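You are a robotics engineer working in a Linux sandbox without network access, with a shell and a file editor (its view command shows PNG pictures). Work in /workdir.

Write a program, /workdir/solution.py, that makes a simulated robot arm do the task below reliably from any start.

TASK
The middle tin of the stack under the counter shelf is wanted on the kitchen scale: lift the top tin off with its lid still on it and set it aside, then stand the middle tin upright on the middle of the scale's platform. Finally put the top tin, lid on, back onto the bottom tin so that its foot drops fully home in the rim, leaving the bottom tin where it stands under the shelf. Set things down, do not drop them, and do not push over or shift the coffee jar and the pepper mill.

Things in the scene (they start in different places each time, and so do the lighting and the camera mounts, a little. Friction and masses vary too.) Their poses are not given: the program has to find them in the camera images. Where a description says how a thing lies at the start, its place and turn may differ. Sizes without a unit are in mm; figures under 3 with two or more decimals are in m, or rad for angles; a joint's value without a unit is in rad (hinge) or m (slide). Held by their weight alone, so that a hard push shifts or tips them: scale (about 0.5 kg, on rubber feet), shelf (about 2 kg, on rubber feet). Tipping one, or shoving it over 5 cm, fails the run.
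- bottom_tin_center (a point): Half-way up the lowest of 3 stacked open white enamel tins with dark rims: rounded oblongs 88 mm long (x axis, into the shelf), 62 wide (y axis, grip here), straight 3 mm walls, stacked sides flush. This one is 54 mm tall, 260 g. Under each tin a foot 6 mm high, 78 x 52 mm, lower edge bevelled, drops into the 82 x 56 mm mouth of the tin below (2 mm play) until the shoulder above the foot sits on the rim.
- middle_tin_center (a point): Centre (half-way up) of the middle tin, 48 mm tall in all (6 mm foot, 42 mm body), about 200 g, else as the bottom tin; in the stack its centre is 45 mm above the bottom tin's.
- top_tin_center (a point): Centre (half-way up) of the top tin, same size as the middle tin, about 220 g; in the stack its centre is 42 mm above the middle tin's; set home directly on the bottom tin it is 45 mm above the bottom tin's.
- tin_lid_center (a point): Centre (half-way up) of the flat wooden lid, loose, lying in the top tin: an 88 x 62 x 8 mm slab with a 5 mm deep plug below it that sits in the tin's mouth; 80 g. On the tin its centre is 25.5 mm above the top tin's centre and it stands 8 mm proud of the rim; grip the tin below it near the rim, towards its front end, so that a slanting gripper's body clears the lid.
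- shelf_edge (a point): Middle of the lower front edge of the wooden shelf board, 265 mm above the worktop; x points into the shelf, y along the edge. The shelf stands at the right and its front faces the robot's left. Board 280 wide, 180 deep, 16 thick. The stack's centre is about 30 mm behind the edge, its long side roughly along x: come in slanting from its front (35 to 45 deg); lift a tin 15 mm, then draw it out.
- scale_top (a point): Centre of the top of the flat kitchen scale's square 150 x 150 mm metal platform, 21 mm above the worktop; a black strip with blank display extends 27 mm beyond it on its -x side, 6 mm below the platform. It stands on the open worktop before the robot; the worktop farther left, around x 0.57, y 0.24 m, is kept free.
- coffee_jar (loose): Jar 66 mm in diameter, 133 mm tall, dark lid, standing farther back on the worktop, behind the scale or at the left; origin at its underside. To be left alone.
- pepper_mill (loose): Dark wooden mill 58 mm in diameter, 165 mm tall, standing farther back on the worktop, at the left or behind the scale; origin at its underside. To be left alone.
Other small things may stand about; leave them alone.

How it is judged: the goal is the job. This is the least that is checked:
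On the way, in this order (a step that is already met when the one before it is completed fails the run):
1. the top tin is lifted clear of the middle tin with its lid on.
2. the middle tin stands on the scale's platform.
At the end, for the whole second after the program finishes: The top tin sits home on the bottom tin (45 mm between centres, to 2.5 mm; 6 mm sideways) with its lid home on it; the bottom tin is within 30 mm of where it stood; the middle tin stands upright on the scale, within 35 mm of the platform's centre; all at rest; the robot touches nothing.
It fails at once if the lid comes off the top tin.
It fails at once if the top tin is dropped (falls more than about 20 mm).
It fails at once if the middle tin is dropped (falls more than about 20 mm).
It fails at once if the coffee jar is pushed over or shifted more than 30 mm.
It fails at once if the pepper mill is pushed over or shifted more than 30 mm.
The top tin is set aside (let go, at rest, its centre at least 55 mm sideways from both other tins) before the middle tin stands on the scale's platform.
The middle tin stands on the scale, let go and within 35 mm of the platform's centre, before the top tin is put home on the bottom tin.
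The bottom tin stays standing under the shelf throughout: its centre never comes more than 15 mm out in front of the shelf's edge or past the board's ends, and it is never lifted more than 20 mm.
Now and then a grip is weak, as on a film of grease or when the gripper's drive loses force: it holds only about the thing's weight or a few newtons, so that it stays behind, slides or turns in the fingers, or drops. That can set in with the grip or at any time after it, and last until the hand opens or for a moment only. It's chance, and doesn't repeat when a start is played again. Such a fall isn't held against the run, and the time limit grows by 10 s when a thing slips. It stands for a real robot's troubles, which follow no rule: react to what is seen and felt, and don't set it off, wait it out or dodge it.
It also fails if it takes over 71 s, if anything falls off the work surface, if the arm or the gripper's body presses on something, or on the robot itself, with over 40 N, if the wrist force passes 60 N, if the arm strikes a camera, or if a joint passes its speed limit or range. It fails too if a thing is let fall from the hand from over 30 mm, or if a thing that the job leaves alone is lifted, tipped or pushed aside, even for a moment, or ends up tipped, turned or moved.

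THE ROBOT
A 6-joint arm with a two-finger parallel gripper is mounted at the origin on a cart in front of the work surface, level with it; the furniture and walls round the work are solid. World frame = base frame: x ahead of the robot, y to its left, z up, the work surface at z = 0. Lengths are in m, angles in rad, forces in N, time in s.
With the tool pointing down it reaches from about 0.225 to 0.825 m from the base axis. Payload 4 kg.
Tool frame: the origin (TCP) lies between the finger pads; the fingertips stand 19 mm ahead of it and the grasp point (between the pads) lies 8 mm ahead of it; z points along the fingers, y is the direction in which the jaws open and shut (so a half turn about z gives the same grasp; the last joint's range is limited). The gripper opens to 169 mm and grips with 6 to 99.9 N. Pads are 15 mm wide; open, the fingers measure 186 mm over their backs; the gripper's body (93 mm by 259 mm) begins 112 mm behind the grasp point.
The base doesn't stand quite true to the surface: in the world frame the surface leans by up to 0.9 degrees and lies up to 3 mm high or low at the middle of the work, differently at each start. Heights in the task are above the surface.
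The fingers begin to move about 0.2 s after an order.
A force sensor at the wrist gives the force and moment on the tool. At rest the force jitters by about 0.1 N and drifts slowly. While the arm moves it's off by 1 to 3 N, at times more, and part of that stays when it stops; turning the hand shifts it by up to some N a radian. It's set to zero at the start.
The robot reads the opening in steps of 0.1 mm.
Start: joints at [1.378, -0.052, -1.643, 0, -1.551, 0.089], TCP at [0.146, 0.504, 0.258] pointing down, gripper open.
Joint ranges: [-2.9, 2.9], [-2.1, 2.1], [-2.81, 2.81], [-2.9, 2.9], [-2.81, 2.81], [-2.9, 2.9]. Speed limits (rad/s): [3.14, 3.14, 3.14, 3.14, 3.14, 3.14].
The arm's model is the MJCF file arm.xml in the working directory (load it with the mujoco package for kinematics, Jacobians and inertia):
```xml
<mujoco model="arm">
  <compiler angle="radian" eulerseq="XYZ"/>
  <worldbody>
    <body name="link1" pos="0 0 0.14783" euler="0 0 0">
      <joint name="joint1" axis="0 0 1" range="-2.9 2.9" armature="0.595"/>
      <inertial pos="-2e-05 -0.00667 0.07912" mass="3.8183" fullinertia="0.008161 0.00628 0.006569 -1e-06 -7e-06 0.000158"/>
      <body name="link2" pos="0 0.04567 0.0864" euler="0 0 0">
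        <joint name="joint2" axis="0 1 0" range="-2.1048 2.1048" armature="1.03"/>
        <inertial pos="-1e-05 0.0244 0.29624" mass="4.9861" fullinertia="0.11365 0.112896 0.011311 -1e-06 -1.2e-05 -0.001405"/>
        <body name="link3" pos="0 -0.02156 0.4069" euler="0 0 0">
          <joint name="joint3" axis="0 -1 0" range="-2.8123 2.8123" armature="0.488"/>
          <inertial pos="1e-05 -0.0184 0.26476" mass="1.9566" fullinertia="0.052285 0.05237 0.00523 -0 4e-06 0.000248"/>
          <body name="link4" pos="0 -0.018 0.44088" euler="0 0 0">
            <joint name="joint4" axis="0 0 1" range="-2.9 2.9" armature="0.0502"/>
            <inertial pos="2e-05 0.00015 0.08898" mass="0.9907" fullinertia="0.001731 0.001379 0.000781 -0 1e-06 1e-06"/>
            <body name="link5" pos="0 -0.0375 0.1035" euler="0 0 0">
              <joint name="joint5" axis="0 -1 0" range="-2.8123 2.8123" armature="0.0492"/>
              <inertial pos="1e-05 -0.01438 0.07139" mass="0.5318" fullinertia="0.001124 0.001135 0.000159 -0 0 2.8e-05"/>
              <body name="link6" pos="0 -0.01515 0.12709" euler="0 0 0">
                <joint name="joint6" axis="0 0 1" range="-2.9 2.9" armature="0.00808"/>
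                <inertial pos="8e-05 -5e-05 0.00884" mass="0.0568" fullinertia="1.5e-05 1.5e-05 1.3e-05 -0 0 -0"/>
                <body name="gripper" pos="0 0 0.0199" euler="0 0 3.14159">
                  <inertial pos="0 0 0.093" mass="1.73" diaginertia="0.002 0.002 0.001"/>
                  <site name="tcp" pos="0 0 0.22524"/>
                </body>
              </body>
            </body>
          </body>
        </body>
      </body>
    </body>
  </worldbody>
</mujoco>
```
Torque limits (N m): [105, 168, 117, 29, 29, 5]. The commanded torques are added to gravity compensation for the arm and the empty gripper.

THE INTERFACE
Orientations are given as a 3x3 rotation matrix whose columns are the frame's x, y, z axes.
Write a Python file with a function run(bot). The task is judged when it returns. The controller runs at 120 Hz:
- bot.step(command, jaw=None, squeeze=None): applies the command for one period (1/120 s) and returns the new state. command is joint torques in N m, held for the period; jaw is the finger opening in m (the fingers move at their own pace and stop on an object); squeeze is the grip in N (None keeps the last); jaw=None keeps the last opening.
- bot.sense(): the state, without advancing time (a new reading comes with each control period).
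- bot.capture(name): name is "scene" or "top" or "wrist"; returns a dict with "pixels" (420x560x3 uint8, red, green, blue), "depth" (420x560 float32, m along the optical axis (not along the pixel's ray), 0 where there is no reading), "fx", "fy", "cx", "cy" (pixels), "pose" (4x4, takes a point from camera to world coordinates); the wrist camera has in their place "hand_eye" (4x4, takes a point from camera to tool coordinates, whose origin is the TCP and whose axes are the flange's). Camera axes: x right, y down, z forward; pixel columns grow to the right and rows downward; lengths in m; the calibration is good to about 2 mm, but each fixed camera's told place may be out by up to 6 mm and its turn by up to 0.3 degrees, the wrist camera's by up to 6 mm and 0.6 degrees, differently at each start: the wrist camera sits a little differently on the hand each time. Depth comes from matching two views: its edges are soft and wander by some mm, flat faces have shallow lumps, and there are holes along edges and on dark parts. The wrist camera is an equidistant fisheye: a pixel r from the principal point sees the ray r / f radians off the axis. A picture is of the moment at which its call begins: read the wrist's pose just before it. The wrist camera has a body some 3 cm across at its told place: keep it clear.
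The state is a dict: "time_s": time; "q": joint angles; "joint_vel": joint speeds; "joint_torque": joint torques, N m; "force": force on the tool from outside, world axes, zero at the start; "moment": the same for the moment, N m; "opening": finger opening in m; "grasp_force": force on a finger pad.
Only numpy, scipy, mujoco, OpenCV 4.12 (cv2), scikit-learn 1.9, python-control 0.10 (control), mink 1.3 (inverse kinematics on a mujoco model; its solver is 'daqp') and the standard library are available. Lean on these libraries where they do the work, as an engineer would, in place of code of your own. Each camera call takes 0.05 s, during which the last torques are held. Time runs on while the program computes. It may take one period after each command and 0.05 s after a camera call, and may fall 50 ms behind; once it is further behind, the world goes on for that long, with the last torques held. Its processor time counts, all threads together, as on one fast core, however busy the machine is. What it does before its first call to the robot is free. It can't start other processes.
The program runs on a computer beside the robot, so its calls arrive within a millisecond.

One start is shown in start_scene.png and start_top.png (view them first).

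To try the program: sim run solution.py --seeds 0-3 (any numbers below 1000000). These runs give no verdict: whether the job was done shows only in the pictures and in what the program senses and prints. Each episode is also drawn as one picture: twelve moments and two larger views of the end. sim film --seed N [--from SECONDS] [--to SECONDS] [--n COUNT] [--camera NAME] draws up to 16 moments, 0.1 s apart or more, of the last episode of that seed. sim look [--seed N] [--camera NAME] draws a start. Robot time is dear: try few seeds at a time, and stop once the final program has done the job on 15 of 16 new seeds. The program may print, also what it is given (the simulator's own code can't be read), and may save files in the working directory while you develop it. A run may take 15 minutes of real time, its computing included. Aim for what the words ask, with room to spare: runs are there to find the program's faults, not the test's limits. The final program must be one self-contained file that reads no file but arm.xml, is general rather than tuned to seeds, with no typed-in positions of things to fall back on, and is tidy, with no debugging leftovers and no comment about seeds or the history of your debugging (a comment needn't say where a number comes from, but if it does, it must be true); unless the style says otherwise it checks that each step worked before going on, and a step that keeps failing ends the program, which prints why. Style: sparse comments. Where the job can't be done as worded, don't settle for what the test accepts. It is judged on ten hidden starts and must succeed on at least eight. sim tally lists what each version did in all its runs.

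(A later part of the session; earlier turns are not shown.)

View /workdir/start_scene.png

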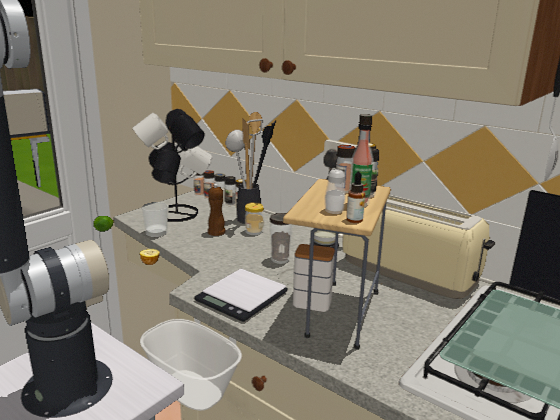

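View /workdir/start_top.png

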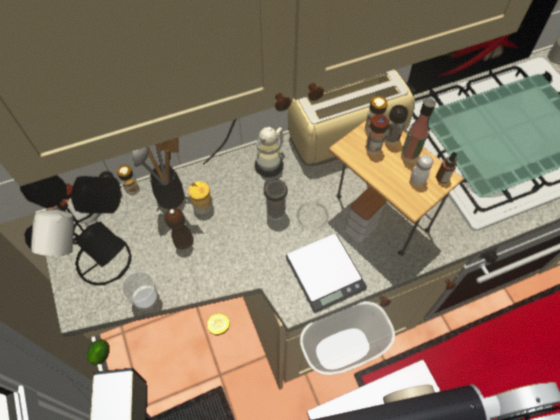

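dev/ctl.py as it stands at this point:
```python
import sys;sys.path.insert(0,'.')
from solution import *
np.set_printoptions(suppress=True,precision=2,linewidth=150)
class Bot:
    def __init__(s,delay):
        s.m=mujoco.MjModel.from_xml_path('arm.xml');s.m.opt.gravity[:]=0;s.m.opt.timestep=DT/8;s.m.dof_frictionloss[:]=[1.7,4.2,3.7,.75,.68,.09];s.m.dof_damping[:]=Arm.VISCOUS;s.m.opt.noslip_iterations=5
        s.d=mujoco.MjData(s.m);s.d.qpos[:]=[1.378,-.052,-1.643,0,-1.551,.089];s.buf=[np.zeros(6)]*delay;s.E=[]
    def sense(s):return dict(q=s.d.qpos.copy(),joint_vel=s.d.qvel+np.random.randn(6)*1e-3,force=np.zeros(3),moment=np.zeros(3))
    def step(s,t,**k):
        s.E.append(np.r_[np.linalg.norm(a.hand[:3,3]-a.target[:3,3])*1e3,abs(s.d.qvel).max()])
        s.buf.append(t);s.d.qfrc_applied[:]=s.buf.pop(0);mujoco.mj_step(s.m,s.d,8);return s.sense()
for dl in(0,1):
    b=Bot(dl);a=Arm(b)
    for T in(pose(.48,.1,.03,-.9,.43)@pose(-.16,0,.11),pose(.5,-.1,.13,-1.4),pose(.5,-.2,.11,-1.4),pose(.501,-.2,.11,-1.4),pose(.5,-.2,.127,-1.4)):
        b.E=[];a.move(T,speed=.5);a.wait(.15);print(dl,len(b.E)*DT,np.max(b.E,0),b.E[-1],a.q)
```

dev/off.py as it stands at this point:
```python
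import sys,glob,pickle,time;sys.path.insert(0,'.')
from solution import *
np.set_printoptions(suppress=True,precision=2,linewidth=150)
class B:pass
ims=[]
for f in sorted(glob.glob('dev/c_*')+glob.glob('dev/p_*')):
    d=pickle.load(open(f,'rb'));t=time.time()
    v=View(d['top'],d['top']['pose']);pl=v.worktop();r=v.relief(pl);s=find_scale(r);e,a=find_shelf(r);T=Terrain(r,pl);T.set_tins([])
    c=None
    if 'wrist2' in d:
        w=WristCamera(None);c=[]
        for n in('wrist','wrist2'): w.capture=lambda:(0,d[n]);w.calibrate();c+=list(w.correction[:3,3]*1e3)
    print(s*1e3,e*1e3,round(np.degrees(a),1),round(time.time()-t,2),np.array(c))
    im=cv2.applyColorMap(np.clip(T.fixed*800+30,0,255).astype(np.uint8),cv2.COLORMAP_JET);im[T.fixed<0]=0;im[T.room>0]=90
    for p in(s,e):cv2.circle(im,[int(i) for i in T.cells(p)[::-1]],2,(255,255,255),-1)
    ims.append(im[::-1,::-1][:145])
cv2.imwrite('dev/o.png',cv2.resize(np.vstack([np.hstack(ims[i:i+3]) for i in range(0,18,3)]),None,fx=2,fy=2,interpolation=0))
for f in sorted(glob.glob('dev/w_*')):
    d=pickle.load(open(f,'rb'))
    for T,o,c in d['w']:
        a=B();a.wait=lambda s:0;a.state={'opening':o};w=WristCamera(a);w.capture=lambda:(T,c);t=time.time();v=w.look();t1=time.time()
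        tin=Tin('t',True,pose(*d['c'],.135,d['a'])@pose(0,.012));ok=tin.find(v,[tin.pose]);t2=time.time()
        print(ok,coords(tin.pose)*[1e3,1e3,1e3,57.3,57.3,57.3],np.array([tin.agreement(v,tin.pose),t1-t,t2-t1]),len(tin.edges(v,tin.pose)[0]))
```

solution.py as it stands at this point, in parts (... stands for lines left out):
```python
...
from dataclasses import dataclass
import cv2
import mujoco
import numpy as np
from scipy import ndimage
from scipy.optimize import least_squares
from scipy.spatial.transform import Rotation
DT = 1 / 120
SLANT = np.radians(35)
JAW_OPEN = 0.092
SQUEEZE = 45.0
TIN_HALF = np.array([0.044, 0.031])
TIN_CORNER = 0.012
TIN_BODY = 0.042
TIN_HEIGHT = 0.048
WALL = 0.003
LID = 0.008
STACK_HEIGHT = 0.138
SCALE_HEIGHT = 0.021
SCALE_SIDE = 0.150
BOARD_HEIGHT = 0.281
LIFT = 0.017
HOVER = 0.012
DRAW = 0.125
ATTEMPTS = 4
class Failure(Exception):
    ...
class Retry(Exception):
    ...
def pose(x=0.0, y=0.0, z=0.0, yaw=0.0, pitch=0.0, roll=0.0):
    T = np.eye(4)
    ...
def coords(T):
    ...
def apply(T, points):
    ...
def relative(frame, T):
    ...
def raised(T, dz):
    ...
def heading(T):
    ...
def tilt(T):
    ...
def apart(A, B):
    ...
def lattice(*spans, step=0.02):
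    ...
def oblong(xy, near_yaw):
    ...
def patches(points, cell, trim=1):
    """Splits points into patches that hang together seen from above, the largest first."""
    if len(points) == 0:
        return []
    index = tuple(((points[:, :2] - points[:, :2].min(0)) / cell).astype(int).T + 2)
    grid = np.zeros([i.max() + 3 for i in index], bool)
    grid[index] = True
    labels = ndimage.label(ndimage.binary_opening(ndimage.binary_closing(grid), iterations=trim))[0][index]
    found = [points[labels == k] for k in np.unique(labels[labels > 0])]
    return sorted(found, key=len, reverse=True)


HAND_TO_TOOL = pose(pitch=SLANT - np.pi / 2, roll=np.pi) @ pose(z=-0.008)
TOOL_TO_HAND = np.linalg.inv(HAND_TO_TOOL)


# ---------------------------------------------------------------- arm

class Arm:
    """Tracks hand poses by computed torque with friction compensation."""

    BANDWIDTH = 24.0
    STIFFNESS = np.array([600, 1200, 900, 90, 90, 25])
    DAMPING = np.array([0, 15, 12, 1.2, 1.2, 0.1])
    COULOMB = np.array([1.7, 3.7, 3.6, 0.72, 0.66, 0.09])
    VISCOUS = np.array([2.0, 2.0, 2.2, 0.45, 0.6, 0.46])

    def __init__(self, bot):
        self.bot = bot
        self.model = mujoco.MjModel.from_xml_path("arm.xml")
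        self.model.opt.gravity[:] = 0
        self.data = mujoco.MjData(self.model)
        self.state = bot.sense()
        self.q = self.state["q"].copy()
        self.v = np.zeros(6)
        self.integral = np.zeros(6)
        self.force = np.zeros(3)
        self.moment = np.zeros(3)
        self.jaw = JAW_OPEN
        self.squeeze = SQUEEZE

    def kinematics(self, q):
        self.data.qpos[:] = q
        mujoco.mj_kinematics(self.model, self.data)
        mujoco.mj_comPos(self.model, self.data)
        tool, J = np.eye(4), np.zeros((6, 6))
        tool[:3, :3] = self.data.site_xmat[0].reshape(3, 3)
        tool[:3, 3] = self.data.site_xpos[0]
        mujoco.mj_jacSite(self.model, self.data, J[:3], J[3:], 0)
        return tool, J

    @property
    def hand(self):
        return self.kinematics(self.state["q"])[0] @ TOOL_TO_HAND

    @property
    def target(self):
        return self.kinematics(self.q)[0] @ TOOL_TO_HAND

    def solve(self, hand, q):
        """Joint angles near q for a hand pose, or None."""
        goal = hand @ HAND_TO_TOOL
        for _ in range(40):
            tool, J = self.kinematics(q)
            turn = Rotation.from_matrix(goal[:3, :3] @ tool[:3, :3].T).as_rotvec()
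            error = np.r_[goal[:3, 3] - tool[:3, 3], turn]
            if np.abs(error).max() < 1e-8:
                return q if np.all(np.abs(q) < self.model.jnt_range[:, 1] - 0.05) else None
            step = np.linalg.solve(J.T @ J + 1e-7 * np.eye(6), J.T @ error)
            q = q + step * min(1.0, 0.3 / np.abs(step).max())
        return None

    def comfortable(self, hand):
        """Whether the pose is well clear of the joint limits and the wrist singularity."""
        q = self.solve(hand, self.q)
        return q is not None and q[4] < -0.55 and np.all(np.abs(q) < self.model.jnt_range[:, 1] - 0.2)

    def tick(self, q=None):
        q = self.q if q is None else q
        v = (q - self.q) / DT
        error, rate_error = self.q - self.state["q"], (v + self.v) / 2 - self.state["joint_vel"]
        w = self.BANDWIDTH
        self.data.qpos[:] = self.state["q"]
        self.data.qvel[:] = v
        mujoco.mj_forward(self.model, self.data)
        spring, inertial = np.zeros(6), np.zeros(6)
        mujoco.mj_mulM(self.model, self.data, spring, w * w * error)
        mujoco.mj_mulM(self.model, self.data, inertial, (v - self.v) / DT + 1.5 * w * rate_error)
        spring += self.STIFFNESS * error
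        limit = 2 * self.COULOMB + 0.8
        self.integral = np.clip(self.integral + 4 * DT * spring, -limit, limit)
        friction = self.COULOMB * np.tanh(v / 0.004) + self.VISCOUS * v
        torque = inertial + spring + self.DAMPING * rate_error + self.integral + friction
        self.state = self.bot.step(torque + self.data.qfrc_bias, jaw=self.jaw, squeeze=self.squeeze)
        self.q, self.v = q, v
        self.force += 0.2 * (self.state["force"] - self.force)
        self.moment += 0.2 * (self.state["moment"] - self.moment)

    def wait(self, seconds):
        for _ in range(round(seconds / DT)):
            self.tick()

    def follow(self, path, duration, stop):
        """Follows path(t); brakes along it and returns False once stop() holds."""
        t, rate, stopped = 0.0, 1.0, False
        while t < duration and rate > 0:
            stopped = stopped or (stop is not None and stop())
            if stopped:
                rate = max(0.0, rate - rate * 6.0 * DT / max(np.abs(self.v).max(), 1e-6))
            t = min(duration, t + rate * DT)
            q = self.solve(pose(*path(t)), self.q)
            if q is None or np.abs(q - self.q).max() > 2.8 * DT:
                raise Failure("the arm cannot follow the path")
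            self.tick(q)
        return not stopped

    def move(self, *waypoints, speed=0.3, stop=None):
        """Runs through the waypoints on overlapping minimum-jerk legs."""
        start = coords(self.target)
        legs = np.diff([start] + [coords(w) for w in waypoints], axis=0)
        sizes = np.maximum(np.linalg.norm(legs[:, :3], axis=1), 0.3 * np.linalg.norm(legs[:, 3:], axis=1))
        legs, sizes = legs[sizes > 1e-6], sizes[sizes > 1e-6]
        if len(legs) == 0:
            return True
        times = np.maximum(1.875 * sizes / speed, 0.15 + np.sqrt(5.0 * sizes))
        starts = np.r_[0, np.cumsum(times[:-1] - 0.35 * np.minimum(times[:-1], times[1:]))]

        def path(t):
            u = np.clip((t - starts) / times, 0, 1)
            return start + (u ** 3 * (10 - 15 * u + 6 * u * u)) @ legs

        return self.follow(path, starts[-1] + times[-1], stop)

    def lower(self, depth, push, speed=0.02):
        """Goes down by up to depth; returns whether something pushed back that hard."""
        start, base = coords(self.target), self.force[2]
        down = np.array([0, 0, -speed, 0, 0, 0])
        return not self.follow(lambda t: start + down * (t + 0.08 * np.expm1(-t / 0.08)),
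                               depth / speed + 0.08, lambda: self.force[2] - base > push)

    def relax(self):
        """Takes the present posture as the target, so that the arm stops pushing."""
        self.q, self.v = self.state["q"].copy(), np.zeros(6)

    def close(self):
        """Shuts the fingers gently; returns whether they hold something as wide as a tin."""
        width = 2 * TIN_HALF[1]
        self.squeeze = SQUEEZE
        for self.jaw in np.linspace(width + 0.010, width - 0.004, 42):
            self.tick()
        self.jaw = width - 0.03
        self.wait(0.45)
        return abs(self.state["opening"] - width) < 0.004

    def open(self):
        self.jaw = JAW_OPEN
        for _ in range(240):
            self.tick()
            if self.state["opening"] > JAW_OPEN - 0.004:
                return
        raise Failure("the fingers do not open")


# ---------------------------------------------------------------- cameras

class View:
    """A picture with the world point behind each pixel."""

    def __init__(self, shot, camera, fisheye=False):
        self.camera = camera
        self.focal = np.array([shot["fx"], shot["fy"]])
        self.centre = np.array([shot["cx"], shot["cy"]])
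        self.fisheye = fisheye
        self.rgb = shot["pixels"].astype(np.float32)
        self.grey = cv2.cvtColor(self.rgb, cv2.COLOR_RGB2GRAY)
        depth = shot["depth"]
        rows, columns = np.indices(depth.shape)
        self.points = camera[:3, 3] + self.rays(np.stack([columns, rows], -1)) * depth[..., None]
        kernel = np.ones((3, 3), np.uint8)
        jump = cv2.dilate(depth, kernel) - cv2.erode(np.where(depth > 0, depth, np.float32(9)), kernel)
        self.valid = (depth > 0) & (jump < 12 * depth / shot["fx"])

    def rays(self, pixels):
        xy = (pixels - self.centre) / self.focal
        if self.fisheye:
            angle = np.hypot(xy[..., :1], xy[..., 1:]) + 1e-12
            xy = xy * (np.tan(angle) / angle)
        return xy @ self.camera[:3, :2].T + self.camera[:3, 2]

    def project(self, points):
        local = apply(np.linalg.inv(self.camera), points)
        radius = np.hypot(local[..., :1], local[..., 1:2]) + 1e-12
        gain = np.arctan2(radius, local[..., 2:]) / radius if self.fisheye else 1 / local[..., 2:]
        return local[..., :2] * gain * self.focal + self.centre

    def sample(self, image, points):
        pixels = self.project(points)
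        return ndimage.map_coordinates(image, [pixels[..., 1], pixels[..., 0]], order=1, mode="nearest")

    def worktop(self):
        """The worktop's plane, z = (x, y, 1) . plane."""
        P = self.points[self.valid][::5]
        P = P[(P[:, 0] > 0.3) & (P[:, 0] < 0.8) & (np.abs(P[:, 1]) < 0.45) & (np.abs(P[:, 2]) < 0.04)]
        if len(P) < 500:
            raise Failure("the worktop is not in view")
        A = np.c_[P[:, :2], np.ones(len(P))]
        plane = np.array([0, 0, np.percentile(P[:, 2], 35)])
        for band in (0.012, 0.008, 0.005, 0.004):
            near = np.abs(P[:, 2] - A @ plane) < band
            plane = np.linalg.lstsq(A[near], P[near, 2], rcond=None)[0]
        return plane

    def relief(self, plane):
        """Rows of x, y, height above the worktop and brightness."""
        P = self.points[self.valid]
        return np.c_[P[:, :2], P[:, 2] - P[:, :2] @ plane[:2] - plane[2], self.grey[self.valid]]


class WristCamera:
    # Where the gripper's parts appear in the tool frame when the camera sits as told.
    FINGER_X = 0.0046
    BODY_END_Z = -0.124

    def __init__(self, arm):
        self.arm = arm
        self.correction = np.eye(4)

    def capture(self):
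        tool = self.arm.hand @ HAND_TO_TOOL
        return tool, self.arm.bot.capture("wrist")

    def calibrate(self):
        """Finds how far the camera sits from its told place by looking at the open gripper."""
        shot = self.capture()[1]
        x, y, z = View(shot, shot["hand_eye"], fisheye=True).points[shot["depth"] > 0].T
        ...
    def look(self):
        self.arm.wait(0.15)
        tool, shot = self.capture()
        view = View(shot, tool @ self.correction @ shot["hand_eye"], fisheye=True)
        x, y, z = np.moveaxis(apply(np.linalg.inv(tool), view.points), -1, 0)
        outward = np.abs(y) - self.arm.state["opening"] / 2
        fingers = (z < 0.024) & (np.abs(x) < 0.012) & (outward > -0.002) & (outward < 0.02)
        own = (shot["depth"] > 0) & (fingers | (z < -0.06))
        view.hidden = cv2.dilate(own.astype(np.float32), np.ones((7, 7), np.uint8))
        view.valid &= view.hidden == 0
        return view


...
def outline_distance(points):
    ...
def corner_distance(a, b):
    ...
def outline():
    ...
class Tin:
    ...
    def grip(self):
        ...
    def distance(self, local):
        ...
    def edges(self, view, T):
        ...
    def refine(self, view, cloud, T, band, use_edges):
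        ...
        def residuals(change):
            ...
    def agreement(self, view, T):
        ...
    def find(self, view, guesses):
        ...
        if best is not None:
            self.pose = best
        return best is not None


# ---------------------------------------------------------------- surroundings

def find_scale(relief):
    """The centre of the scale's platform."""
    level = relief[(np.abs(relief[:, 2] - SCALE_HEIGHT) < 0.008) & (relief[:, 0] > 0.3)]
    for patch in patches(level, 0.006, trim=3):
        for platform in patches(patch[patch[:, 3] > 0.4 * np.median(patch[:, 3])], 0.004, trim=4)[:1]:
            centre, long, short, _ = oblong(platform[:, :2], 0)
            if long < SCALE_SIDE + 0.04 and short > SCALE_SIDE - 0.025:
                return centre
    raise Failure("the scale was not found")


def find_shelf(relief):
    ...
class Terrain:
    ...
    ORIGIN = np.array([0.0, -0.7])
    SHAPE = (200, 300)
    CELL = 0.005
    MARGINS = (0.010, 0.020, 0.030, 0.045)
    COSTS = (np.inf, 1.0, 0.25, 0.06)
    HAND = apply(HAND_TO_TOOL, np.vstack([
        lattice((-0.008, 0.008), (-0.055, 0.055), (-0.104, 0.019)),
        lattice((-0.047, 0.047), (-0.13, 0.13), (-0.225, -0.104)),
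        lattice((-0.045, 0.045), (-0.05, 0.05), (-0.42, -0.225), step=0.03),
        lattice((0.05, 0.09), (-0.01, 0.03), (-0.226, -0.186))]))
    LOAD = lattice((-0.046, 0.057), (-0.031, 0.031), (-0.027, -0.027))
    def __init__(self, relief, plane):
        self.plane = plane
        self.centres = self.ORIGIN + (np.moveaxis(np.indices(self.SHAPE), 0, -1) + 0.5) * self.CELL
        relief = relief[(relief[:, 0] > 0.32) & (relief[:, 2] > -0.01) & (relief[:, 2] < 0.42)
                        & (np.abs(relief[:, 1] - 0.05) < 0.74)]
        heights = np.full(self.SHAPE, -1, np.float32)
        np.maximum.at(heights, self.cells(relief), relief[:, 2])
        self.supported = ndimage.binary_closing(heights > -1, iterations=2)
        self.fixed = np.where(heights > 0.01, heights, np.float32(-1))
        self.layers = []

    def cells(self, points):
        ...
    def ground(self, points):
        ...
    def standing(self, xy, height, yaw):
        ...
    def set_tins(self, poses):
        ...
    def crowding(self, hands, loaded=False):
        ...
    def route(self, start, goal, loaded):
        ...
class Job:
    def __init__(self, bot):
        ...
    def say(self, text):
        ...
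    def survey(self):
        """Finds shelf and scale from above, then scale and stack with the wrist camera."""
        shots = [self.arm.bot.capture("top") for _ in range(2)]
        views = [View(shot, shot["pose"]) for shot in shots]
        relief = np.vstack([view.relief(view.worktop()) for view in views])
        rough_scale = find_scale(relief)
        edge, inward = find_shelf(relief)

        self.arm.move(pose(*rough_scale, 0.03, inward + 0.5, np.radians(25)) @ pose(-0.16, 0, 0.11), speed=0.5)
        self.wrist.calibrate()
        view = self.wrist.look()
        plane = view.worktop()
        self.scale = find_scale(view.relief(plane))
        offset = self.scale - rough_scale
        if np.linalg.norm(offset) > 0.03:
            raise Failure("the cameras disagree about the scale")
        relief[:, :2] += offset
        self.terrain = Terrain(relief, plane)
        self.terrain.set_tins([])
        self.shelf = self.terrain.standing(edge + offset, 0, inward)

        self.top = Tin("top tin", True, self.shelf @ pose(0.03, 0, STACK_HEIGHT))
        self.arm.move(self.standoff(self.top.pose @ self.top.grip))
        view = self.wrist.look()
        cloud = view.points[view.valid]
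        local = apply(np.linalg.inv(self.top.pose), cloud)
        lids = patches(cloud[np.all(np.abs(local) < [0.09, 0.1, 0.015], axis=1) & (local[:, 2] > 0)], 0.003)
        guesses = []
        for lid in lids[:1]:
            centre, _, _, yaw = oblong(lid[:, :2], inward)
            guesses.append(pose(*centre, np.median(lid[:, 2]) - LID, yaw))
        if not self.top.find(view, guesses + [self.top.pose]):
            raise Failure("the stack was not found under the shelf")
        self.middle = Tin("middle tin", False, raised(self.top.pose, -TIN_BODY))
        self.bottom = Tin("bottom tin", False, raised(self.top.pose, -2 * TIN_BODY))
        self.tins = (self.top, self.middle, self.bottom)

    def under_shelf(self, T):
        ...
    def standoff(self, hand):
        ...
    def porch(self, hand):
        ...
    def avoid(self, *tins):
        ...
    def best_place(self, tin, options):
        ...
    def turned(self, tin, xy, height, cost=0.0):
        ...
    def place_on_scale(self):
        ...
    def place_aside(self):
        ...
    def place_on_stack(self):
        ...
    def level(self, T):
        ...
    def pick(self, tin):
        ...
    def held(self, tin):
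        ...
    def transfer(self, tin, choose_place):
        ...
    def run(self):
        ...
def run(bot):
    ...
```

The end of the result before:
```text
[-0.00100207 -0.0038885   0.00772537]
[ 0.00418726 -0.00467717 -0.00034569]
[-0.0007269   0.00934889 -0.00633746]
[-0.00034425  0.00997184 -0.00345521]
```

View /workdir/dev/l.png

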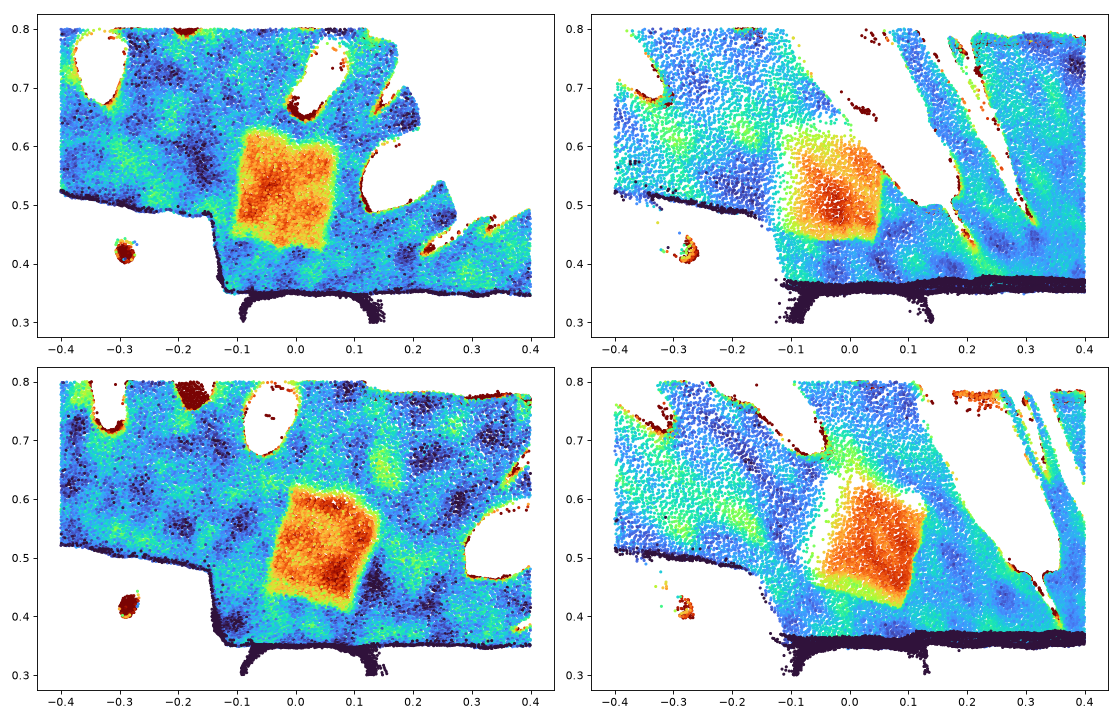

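```bash
cd /workdir; python - <<'E'
s=open('solution.py').read()
s=s.replace("(np.abs(relief[:, 2] - SCALE_HEIGHT) < 0.008) & (relief[:, 0] > 0.3)]","(relief[:, 2] > 0.55 * SCALE_HEIGHT) & (relief[:, 2] < 2 * SCALE_HEIGHT) & (relief[:, 0] > 0.3)]")
s=s.replace("long < SCALE_SIDE + 0.04 and short > SCALE_SIDE - 0.025","long < SCALE_SIDE + 0.06 and short > SCALE_SIDE - 0.03 and abs(centre[1]) < 0.45")
s=s.replace("BODY_END_Z = -0.124","BODY_END_Z = -0.126")
s=s.replace('''        shots = [self.arm.bot.capture("top") for _ in range(2)]
        views = [View(shot, shot["pose"]) for shot in shots]
        relief = np.vstack([view.relief(view.worktop()) for view in views])
''','''        relief = overview(self.arm.bot)
''')
s=s.replace('''def find_scale(''','''def overview(bot):
    """The worktop's relief from the mean of a few pictures by the top camera."""
    shots = [bot.capture("top") for _ in range(4)]
    depths = np.array([shot["depth"] for shot in shots])
    depth = (depths.sum(0) / np.maximum(1, (depths > 0).sum(0))).astype(np.float32)
    view = View({**shots[0], "depth": depth}, shots[0]["pose"])
    return view.relief(view.worktop())


def find_scale(''')
s=s.replace("np.where(heights > 0.01, heights","np.where(heights > 0.014, heights")
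open('solution.py','w').write(s)
E
sed -i 's/,None,fx=2,fy=2,interpolation=0/,None,fx=1.3,fy=1.3,interpolation=0/' dev/off.py
rm dev/o.png; OMP_NUM_THREADS=1 python dev/off.py
```

```text
[523.76  97.54] [ 494.69 -102.95] -72.7 0.13 [ 3.33 -2.95 -3.85  3.24 -2.65 -3.67]
[565.58  98.07] [ 492.36 -251.84] -86.3 0.09 [-2.96 -0.2   2.45 -3.16  0.14  2.61]
[539.39   5.17] [ 481.32 -297.51] -76.0 0.08 [ 0.76 -1.83 -0.22  0.93 -1.98 -0.17]
[526.81  16.79] [ 513.57 -116.99] -69.3 0.09 [ 0.27  0.86 -0.38  0.38  1.19 -0.65]
[487.74  52.23] [ 517.01 -309.19] -80.2 0.08 [2.61 0.09 1.16 2.61 0.15 1.11]
[510.57  43.88] [ 537.82 -197.94] -76.7 0.08 [-1.3   4.61  1.87 -1.22  4.56  2.02]
[492.41   3.9 ] [ 509.58 -255.95] -78.3 0.07 [-0.08 -2.96  2.39 -0.34 -2.79  2.5 ]
[519.3 -17.3] [ 547.75 -295.23] -92.6 0.09 [ 1.97  3.03 -4.08  1.92  3.36 -4.02]
[559.48  24.42] [ 491.81 -237.94] -75.9 0.08 [-1.36 -3.24  0.29 -1.38 -3.19  0.34]
[506.63  52.53] [ 578.62 -140.41] -82.9 0.08 [-1.69 -3.91  1.14 -1.63 -4.05  1.27]
[493.66  96.68] [538.43 -99.03] -71.5 0.08 [-0.17  0.77 -0.57 -0.18  0.35 -0.5 ]
[505.87  50.13] [ 539.35 -180.19] -74.2 0.08 [-4.6  -0.37  2.29 -4.62 -0.31  2.3 ]
[485.24  70.1 ] [ 542.03 -121.25] -72.0 0.04 None
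[489.75 183.68] [ 489.38 -184.69] -79.8 0.04 None
[521.19 -45.48] [ 489.15 -301.81] -82.2 0.05 None
[493.54 -35.17] [ 520.52 -192.85] -86.1 0.04 None
[474.96 196.28] [ 486.91 -148.82] -78.3 0.06 None
[506.41 117.4 ] [ 476.11 -238.43] -75.5 0.05 None
True [ 561.05 -155.69  129.99  -84.78    1.16    0.13] [0.99 0.03 0.02] 120
True [ 560.9  -155.98  129.98  -84.7     0.9    -0.24] [1.   0.02 0.02] 120
True [ 560.98 -155.91  130.07  -84.69    0.89   -0.08] [1.   0.02 0.02] 120
True [ 561.   -155.79  129.75  -84.73    1.45    0.14] [1.   0.02 0.02] 120
True [ 561.23 -155.51  130.22  -84.78    0.86    0.07] [1.   0.02 0.02] 109
True [ 538.46 -215.56  138.53  -84.37    1.51   -0.22] [0.97 0.02 0.02] 120
True [ 538.22 -216.19  136.72  -84.09    2.05   -0.14] [0.99 0.02 0.02] 120
True [ 537.67 -216.42  137.    -84.34    1.94    0.19] [1.   0.02 0.02] 120
True [ 537.54 -216.67  136.48  -84.26    1.54   -0.06] [1.   0.02 0.02] 120
True [ 537.27 -217.03  137.6   -84.67    1.42    0.03] [1.   0.01 0.02] 110
True [ 490.17 -265.63  136.88  -77.06    1.42   -1.28] [0.99 0.02 0.02] 120
True [ 490.47 -266.04  136.45  -76.5     1.45   -0.94] [1.   0.02 0.02] 120
True [ 490.17 -266.15  136.78  -76.74    1.15   -1.25] [1.   0.02 0.02] 120
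True [ 490.24 -266.46  137.03  -76.31    0.43   -1.31] [1.   0.02 0.02] 120
True [ 489.96 -266.29  137.3   -76.88    0.63   -1.18] [1.   0.02 0.02] 116
```

```bash
cd /workdir; mkdir -p dev/r; cat > dev/tail.py <<'E'


import pickle, time as _t, traceback
np.set_printoptions(suppress=True, precision=1, linewidth=170)
_run = run
_U = np.array([1e3, 1e3, 1e3, 57.3, 57.3, 57.3])
VERBOSE = __VERBOSE__
class Rec:
    def __init__(s, b): s.b = b; s.L = []; s.C = []; s.F = []; s.s = None
    def sense(s): s.s = s.b.sense(); return s.s
    def step(s, t, **k):
        s.s = s.b.step(t, **k); s.L.append((s.s, J[0].arm.q)); return s.s
    def capture(s, n):
        c = s.b.capture(n); s.C.append((n, s.s, c)); return c
J = []
_init = Job.__init__
def _i(s, b): J.append(s); _init(s, b)
Job.__init__ = _i
_find = Tin.find
def _f(s, v, g, *a, **k):
    g = list(g); ok = _find(s, v, g, *a, **k); r = J[0].arm.bot
    r.F.append((len(r.C) - 1, s.name, ok, s.pose.copy(), g, v.camera))
    if VERBOSE or not ok: print('   %5.1f #%d' % (r.s['time_s'], len(r.C) - 1), s.name[:3], ok, coords(s.pose) * _U, 'hand', coords(relative(s.pose, J[0].arm.hand)) * _U, '%.2f' % s.agreement(v, s.pose))
    return ok
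Tin.find = _f
def run(bot):
    J.clear(); r = Rec(bot)
    try: _run(r)
    except Exception: print(traceback.format_exc())
    finally:
        name = '/workdir/dev/r/%d.pkl' % abs(int(r.C[0][2]['pose'][0, 3] * 1e6))
        print(name, 'end %.1f' % r.s['time_s'], 'cal', J[0].wrist.correction[:3, 3] * 1e3)
        pickle.dump(dict(L=r.L, C=r.C, F=r.F, cal=J[0].wrist.correction), open(name, 'wb'))
E
cat > dev/go.sh <<'E'
#!/bin/bash
cd /workdir; (cat solution.py; sed "s/__VERBOSE__/${2:-1}/" dev/tail.py) > dev/rec.py; sim run dev/rec.py --seeds $1
E
chmod +x dev/go.sh; dev/go.sh 0-1
```

```text
seed 0: ran (15.17 s, 0.12 s of it while the program computed)
  peaks (forces smoothed over 0.04 s; joint_speed as a share of its limit): {'wrist_N': 5.06, 'joint_speed': 0.4}
  printed:
         4.5 #6 top True [ 539.9 -217.9  137.4  -84.1    2.     0. ] hand [-97.4 -10.7  -4.2  -3.9  -2.    0.1] 0.99
         5.9 #7 top True [ 538.9 -218.6  137.7  -84.3    2.     0.1] hand [-14.3   1.6 -25.5   0.3  -1.2   0.3] 1.00
         7.2 #8 top True [ 539.6 -218.6  137.7  -84.6    1.9   -0.1] hand [-12.3  -0.3 -25.2   0.3  -1.2   0.4] 1.00
         7.8 #9 top True [ 538.8 -218.2  153.8  -84.4    2.2   -0. ] hand [-12.4  -0.2 -25.2  -0.   -1.3   0.3] 1.00
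        11.0 #10 top True [587.7 136.4  73.9 -58.7   0.8  -0.1] hand [-12.9  -0.8 -25.3   0.5  -0.8   0.1] 1.00
     12.5 s: touched True [ 1. -0. -5.]
        13.8 #11 top True [588.1 136.4  51.1 -57.5   1.5   0.3] hand [-54.5  -0.7  37.9  -0.1  -2.6  -0.2] 0.99
     13.8 s: stopped: there is no room to set the middle tin down
    /workdir/dev/r/15371.pkl end 13.8 cal [ 1.7 -1.8  0.8]
seed 1: ran (15.42 s, 0.09 s of it while the program computed)
  peaks (forces smoothed over 0.04 s; joint_speed as a share of its limit): {'wrist_N': 5.29, 'joint_speed': 0.46}
  printed:
         5.3 #6 top True [ 487.2 -267.3  137.8  -76.9    1.3   -1.1] hand [-93.4 -12.6  -5.6   3.4  -1.4   1. ] 1.00
         6.7 #7 top True [ 487.2 -267.4  138.4  -76.8    1.2   -0.9] hand [-12.9   0.1 -25.7  -0.1  -0.9   0.1] 1.00
         8.0 #8 top True [ 488.3 -267.3  138.3  -77.1    1.3   -0.7] hand [-12.7  -1.3 -25.2   0.2  -1.   -0. ] 1.00
         8.6 #9 top True [ 487.5 -268.3  154.5  -77.3    1.5   -1. ] hand [-12.6  -1.2 -25.1   0.3  -1.1   0.3] 1.00
        11.5 #10 top True [ 565.  -137.7   65.8  -73.3    0.5   -0.1] hand [-13.   -0.7 -25.2  -0.2  -0.5   0.2] 1.00
     12.8 s: touched True [ 0.9 -0.1 -0.5]
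        14.1 #11 top True [ 565.3 -138.1   47.2  -73.5    0.9   -1. ] hand [-54.3  -1.9  39.   -0.1  -1.7   1. ] 1.00
     14.1 s: stopped: there is no room to set the middle tin down
    /workdir/dev/r/31025.pkl end 14.1 cal [ 1.4  3.1 -0.7]
seed 0 drawn, picture: /workdir/pics/film_23_0.png
seed 1 drawn, picture: /workdir/pics/film_23_1.png
2 run
```

```bash
cd /workdir; cat > dev/pl.py <<'E'
import sys,glob,pickle;sys.path.insert(0,'.')
from solution import *
import matplotlib.pyplot as plt
d=pickle.load(open('dev/r/%s.pkl'%sys.argv[1],'rb'))
t0,t1=(map(float,sys.argv[2:4]) if len(sys.argv)>3 else (0,99))
class B:
    def sense(s):return d['L'][0][0]
a=Arm(B());L=[l for l in d['L'] if t0<=l[0]['time_s']<=t1]
g=lambda k:np.array([l[0][k] for l in L]);t=g('time_s')
P=np.array([a.kinematics(l[0]['q'])[0][:3,3] for l in L]);R=np.array([a.kinematics(l[1])[0][:3,3] for l in L])
f,ax=plt.subplots(6,1,figsize=(16,12),sharex=True)
for x,y,n in zip(ax,(P-[.4,0,0],(P-R)*1e3,g('force'),g('moment'),g('grasp_force'),g('opening')),'pos err F M grip open'.split()):x.plot(t,y);x.grid();x.set_ylabel(n)
plt.tight_layout();plt.savefig('dev/l.png',dpi=75)
ims=[]
for i,(n,s,c) in enumerate(d['C']):
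    if n!='wrist' or not t0<=s['time_s']<=t1:continue
    im=cv2.resize(c['pixels'][...,::-1],None,fx=2,fy=2)
    for k,name,ok,T,gs,cam in d['F']:
        if k==i and ok:
            for p in View(c,cam,True).project(apply(T,outline()[0][::3])):cv2.circle(im,(int(p[0]*2+1),int(p[1]*2+1)),1,(0,255,0),-1)
    im=cv2.resize(im[200:660,320:780],(350,350),interpolation=cv2.INTER_AREA);cv2.putText(im,'#%d %.1f'%(i,s['time_s']),(5,20),0,.6,(0,255,255),2);ims.append(im)
ims=ims[:16]
while len(ims)%4:ims.append(ims[0]*0)
cv2.imwrite('dev/d.png',np.vstack([np.hstack(ims[i:i+4]) for i in range(0,len(ims),4)]))
E
python dev/pl.py 15371; python - <<'E'
import sys,glob,pickle;sys.path.insert(0,'.')
from solution import *
np.set_printoptions(suppress=True,precision=1)
for n in(15371,31025):
    d=pickle.load(open('dev/r/%s.pkl'%n,'rb'))
    class B:
        def sense(s):return d['L'][0][0]
    a=Arm(B())
    for n,s,c in d['C']:
        v=View(c,c['pose']) if n=='top' else View(c,a.kinematics(s['q'])[0]@d['cal']@c['hand_eye'],True)
        p=v.worktop();r=v.relief(p);print(n,p[:2]*1e3,np.array([p@[.5,0,1],p@[.5,-.2,1],r[abs(r[:,2])<.01,2].std()])*1e3)
E
```

View /workdir/dev/l.png

View /workdir/dev/d.png

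```text
top [2.  7.7] [9.3 7.8 4.2]
top [1.3 7.6] [9.1 7.5 4.3]
top [0.6 8.2] [8.8 7.2 4.2]
top [0.2 8.9] [9.3 7.5 4.2]
wrist [ 3.6 13.9] [6.4 3.7 1.9]
wrist [ 3.7 14. ] [6.4 3.6 1.9]
wrist [ 2.7 10.3] [3.8 1.8 2.6]
wrist [ 3.3 10.8] [3.9 1.8 2.9]
wrist [ 3.4 10.3] [3.7 1.7 2.9]
wrist [ 3.4 10.1] [3.7 1.7 3. ]
wrist [ 0.5 12.5] [ 2.4 -0.1  1.9]
wrist [ 0.6 12.3] [2.5 0.  2. ]
top [-14.6   1.8] [5.5 5.1 4.1]
top [-17.   2.] [5.7 5.3 4.2]
top [-16.8   1.5] [5.6 5.3 4.1]
top [-17.    1.2] [5.9 5.6 4.1]
wrist [-13.8   2.7] [1.6 1.1 1.7]
wrist [-13.6   2.5] [1.6 1.1 1.7]
wrist [-13.4   2. ] [1.  0.6 2.6]
wrist [-13.2   3. ] [1.5 0.9 3.1]
wrist [-13.3   1.7] [1.1 0.7 3.1]
wrist [-12.9   2.5] [1.3 0.8 3.2]
wrist [-13.5   1.5] [0.7 0.4 1.8]
wrist [-13.3   2.6] [0.9 0.4 2.1]
```

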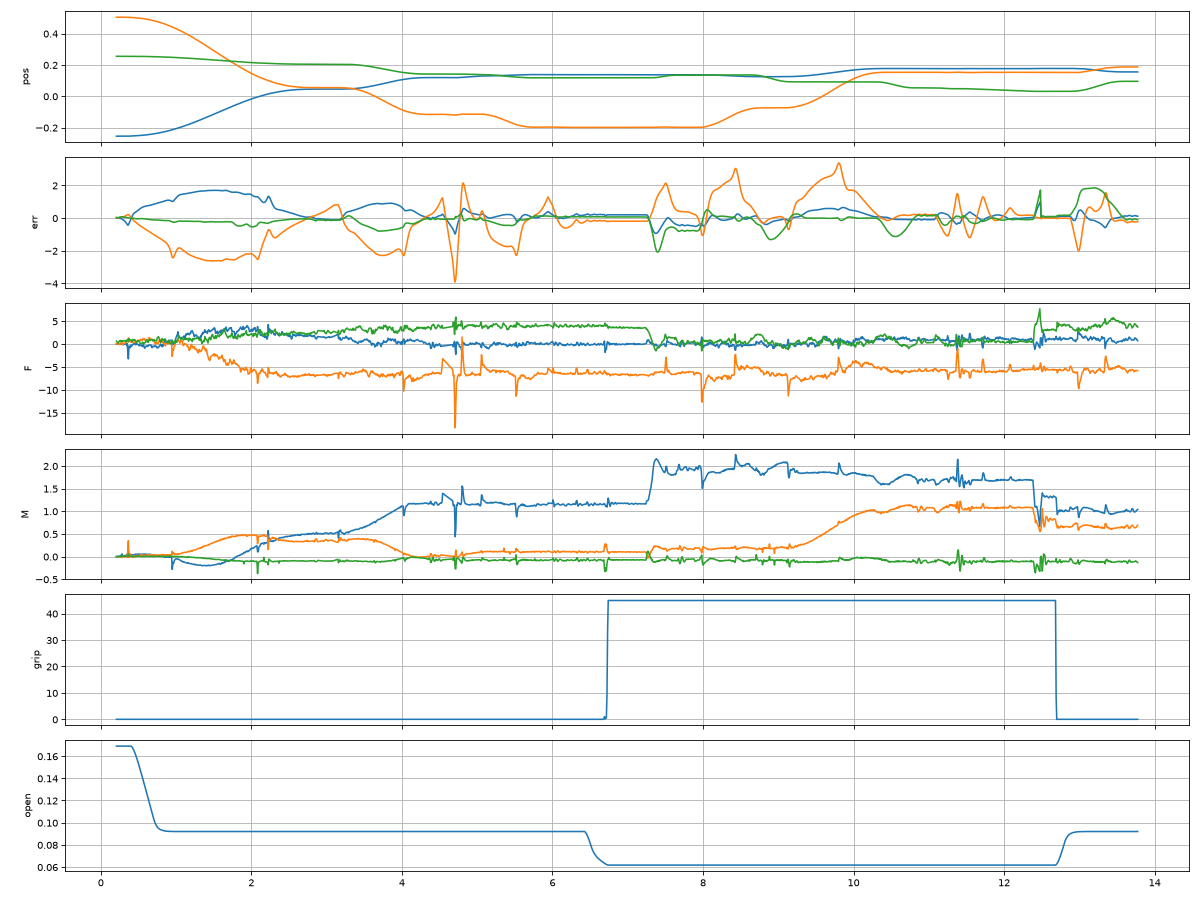

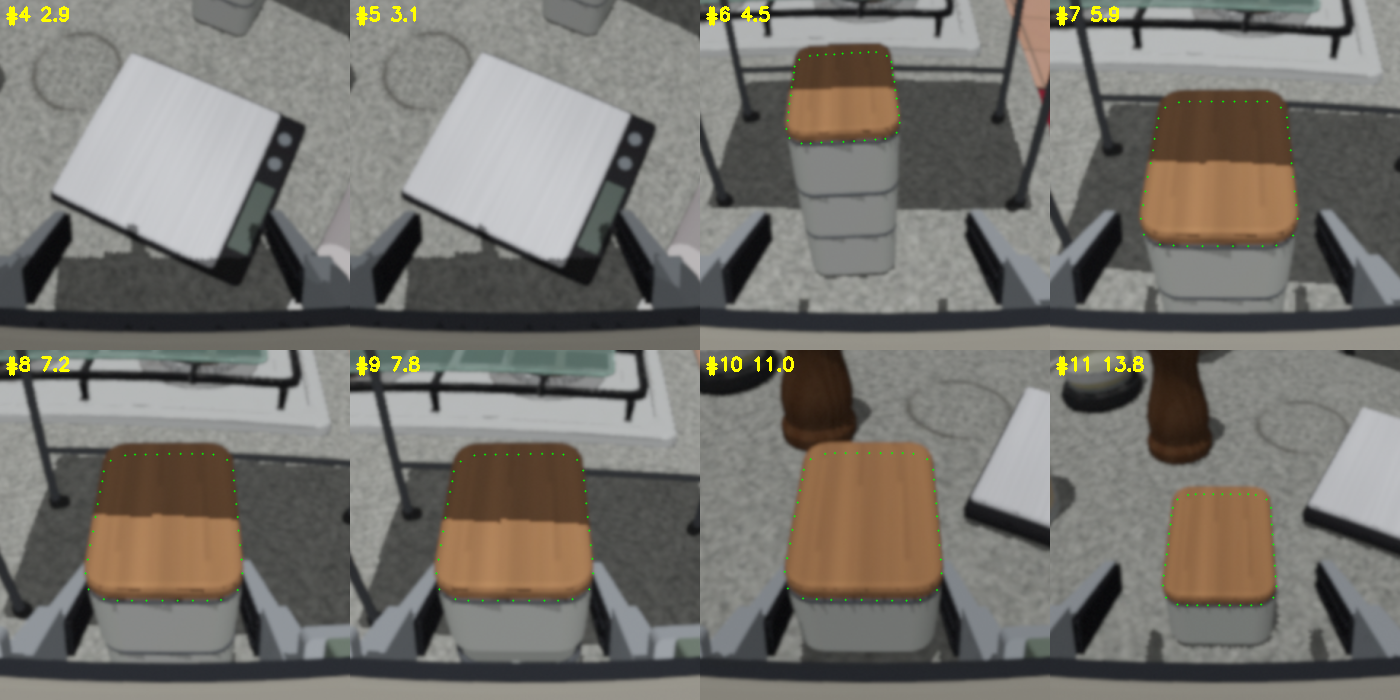

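```bash
cd /workdir; python - <<'E'
s=open('solution.py').read()
s=s.replace("STIFFNESS = np.array([600,","STIFFNESS = np.array([0,")
s=s.replace("COULOMB = np.array([1.7,","COULOMB = np.array([1.6,")
s=s.replace('''0.6, 0.46])
''','''0.6, 0.46])
    # Errors within joint 1's backlash are let be: chasing them makes the arm rattle.
    SLACK = np.array([0.0008, 0, 0, 0, 0, 0])
    INTEGRAL_LIMIT = np.array([0.0, 8, 8, 2.2, 2.2, 0.8])
''')
s=s.replace('''        w = self.BANDWIDTH
''','''        error -= np.clip(error, -self.SLACK, self.SLACK)
        w = self.BANDWIDTH
''')
s=s.replace('''        limit = 2 * self.COULOMB + 0.8
        self.integral = np.clip(self.integral + 4 * DT * spring, -limit, limit)
''','''        self.integral = np.clip(self.integral + 4 * DT * spring, -self.INTEGRAL_LIMIT, self.INTEGRAL_LIMIT)
''')
s=s.replace('''    def follow(self''','''    def rest(self):
        """Settles and leaves a torque on that is safe to hold through a picture or a plan."""
        self.wait(0.15)
        self.state = self.bot.step(self.integral)

    def follow(self''')
s=s.replace('''    def capture(self):
''','''    def capture(self):
        self.arm.rest()
''').replace("        self.arm.wait(0.15)\n        tool, shot","        tool, shot")
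s=s.replace('''        t, rate, stopped = 0.0, 1.0, False
''','''        t, rate, stopped = 0.0, 1.0, False
        self.state = self.bot.sense()
''')
s=s.replace('''        self.terrain = Terrain(relief, plane)
''','''        on_scale = (np.linalg.norm(relief[:, :2] - self.scale, axis=1) < SCALE_SIDE) & (relief[:, 2] < 0.04)
        relief[on_scale, 2] = np.minimum(relief[on_scale, 2], SCALE_HEIGHT)
        self.terrain = Terrain(relief, plane)
''')
s=s.replace('''        self.middle = Tin(''','''        plane[2] += self.top.pose[2, 3] - STACK_HEIGHT - self.terrain.ground(self.top.pose[:3, 3])
        self.middle = Tin(''')
s=s.replace("BANDWIDTH = 24.0","BANDWIDTH = np.array([20.0, 24, 24, 24, 24, 24])")
open('solution.py','w').write(s)
E
cat > dev/ctl.py <<'E'
import sys;sys.path.insert(0,'.')
from solution import *
np.set_printoptions(suppress=True,precision=2,linewidth=150)
X=open('arm.xml').read().replace('armature="0.595"/>','armature="0.595"/><joint name="b" axis="0 0 1" range="-.0015 .0015" armature="0.001" solreflimit="0.004 1"/>')
class Bot:
    def __init__(s):
        s.m=mujoco.MjModel.from_xml_string(X);s.m.opt.gravity[:]=0;s.m.opt.timestep=DT/8;s.m.dof_frictionloss[:]=[1.7,0,4.2,3.7,.75,.68,.09];s.m.dof_damping[:]=np.r_[2,1,Arm.VISCOUS[1:]];s.m.opt.noslip_iterations=5
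        s.d=mujoco.MjData(s.m);s.d.qpos[:]=[.49,0,.08,-2.14,-.9,-1.43,2.26];s.E=[]
    def sense(s):
        f=lambda x:np.r_[x[0]+x[1],x[2:]]
        return dict(q=f(s.d.qpos),joint_vel=f(s.d.qvel)+np.random.randn(6)*1e-3,force=np.zeros(3),moment=np.zeros(3))
    def step(s,t,**k):
        e=np.linalg.norm(a.hand[:3,3]-a.target[:3,3])*1e3;v=s.d.qvel[:2].sum()
        s.d.qfrc_applied[:]=np.r_[t[0],0,t[1:]];mujoco.mj_step(s.m,s.d,8);s.E.append([e,abs(s.d.qvel[:2].sum()-v)/DT*.5]);return s.sense()
for w,sl,il in((28,0,4),(24,0,0),(16,0,0),(12,0,0),(20,.0004,0),(20,.0008,0),(16,.0008,0),(20,.0015,0)):
    Arm.BANDWIDTH[0]=w;Arm.SLACK[0]=sl;Arm.INTEGRAL_LIMIT[0]=il
    b=Bot();a=Arm(b);F=[]
    for T in(pose(.5,-.1,.13,-1.4),pose(.5,-.2,.11,-1.4),pose(.501,-.201,.11,-1.4),pose(.5,-.2,.127,-1.4),pose(.55,.1,.1,-1.),pose(.55,.1,.05,-1.))*2:
        a.move(T);a.wait(.3);F.append(b.E[-1][0])
    print(w,sl,il,np.max(b.E,0),np.mean(b.E,0),np.mean(F).round(2),np.max(F).round(2))
E
python dev/ctl.py
```

```text
28 0 4 [1.12 7.47] [0.32 0.43] 0.44 0.85
24 0 0 [1.06 7.36] [0.26 0.24] 0.37 0.96
16 0 0 [0.92 4.12] [0.3 0.2] 0.38 0.63
12 0 0 [0.98 4.44] [0.35 0.2 ] 0.43 0.67
20 0.0004 0 [0.9  4.27] [0.35 0.21] 0.37 0.62
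20 0.0008 0 [1.12 3.89] [0.45 0.2 ] 0.46 0.82
16 0.0008 0 [1.16 5.41] [0.48 0.2 ] 0.5 0.89
20 0.0015 0 [1.51 5.81] [0.62 0.21] 0.63 1.22
```

```bash
cd /workdir; sed -i 's/BANDWIDTH = np.array(\[20.0/BANDWIDTH = np.array([18.0/; s/SLACK = np.array(\[0.0008/SLACK = np.array([0.0003/' solution.py; dev/go.sh 0-3
```

```text
seed 0: ran (17.86 s, 0.05 s of it while the program computed)
  peaks (forces smoothed over 0.04 s; joint_speed as a share of its limit): {'wrist_N': 4.62, 'joint_speed': 0.4}
  printed:
         4.7 #6 top True [ 540.3 -217.7  137.4  -84.1    2.    -0.2] hand [-97.6 -10.5  -4.2  -3.9  -2.    0.3] 0.99
         6.1 #7 top True [ 539.3 -218.5  137.6  -84.5    1.9    0. ] hand [-14.3   1.6 -25.4   0.5  -1.1   0.3] 1.00
         7.4 #8 top True [ 540.4 -218.5  137.6  -84.6    1.9    0.1] hand [-13.   -0.8 -25.3   0.1  -1.1   0.1] 1.00
         8.0 #9 top True [ 540.  -218.5  153.9  -84.8    2.2    0.2] hand [-13.   -0.9 -25.3   0.3  -1.3   0.1] 1.00
        11.2 #10 top True [588.6 136.9  69.9 -58.5   0.7   0. ] hand [-13.4  -1.2 -25.4   0.4  -0.7  -0. ] 1.00
     12.5 s: touched True [ 1.1  0.3 -1.1]
        13.8 #11 top True [588.7 136.8  50.9 -58.    1.5  -0.1] hand [-55.3  -1.8  37.9   0.4  -2.5   0.2] 0.98
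        16.5 #12 mid False [ 540.3 -217.7   95.4  -84.1    2.    -0.2] hand [-83.8   0.3  -2.5   0.1  -1.3   0.5] 0.62
     16.5 s: stopped: the middle tin is not where it was
    /workdir/dev/r/15371.pkl end 16.5 cal [ 1.5 -2.2  0.8]
seed 1: ran (16.73 s, 0.12 s of it while the program computed)
  peaks (forces smoothed over 0.04 s; joint_speed as a share of its limit): {'wrist_N': 4.82, 'joint_speed': 0.46}
  printed:
         5.5 #6 top True [ 486.9 -267.3  138.   -76.6    1.2   -1. ] hand [-93.7 -12.   -5.6   3.1  -1.2   0.9] 1.00
         6.9 #7 top True [ 487.  -267.4  138.4  -76.7    1.2   -0.7] hand [-12.7  -0.3 -25.6   0.1  -0.9  -0. ] 1.00
         8.2 #8 top True [ 488.1 -267.1  138.4  -77.2    1.2   -0.8] hand [-12.6  -1.  -25.1   0.5  -0.9   0.1] 1.00
         8.8 #9 top True [ 487.6 -266.8  154.3  -77.     1.5   -1. ] hand [-12.6  -0.9 -25.    0.3  -1.1   0.3] 1.00
        11.7 #10 top True [ 563.9 -138.3   64.6  -74.     0.5   -0.4] hand [-12.9  -0.7 -25.2   0.4  -0.5   0.4] 1.00
     12.9 s: touched True [1.1 0.2 0.8]
        14.2 #11 top True [ 564.6 -138.1   47.2  -72.7    0.9   -0.9] hand [-54.4  -1.7  39.3  -0.1  -1.6   1.2] 1.00
        15.4 #12 mid False [ 486.9 -267.3   96.   -76.6    1.2   -1. ] hand [-83.1   0.1  -2.3  -0.   -0.8   0.3] 0.62
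     15.4 s: stopped: the middle tin is not where it was
    /workdir/dev/r/31025.pkl end 15.4 cal [ 1.4  3.3 -0.7]
seed 2: ran (6.13 s, 0.06 s of it while the program computed)
  peaks (forces smoothed over 0.04 s; joint_speed as a share of its limit): {'wrist_N': 1.64, 'joint_speed': 0.44}
  printed:
         4.7 #6 top True [ 562.5 -155.3  134.4  -84.7    0.9    0.1] hand [-97.6 -22.5  -5.1   9.7  -0.9  -0.3] 1.00
      4.7 s: stopped: there is no room to set the top tin down
    /workdir/dev/r/2434.pkl end 4.7 cal [ 3.5 -1.8 -2.8]
seed 3: ran (18.67 s, 0.13 s of it while the program computed)
  peaks (forces smoothed over 0.04 s; joint_speed as a share of its limit): {'wrist_N': 5.1, 'joint_speed': 0.5}
  printed:
         5.6 #6 top True [ 495.6 -204.3  131.4  -86.1    1.3    0.7] hand [-94.5 -20.7  -5.8   8.6  -1.1  -0.9] 1.00
         7.1 #7 top True [ 495.9 -204.4  132.1  -85.7    1.4    0.9] hand [-12.7  -0.2 -25.8  -0.4  -0.9   0.1] 1.00
         8.4 #8 top True [ 496.9 -204.4  132.1  -86.     1.3    0.8] hand [-12.5  -1.1 -25.1   0.3  -0.8   0.2] 1.00
         9.1 #9 top True [ 497.4 -203.2  148.2  -85.8    1.7    0.6] hand [-12.5  -1.1 -25.1   0.2  -1.    0.4] 1.00
        12.3 #10 top True [608.3 -56.5  62.1 -47.7   0.6  -0.1] hand [-12.8  -1.4 -25.1   0.3  -0.6   0.1] 1.00
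     13.6 s: touched True [1.2 0.6 0. ]
        14.9 #11 top True [608.1 -56.7  44.3 -47.6   0.6   0.8] hand [-53.8  -1.7  39.1   0.6  -1.5  -0.7] 0.99
        17.3 #12 mid False [ 495.6 -204.3   89.4  -86.1    1.3    0.7] hand [-83.4   0.1  -1.9   0.1  -0.8   0.3] 0.62
     17.3 s: stopped: the middle tin is not where it was
    /workdir/dev/r/3341.pkl end 17.3 cal [-1.4 -1.1  0.7]
seed 0 drawn, picture: /workdir/pics/film_27_0.png
seed 1 drawn, picture: /workdir/pics/film_27_1.png
seed 2 drawn, picture: /workdir/pics/film_27_2.png
seed 3 drawn, picture: /workdir/pics/film_27_3.png
4 run
```

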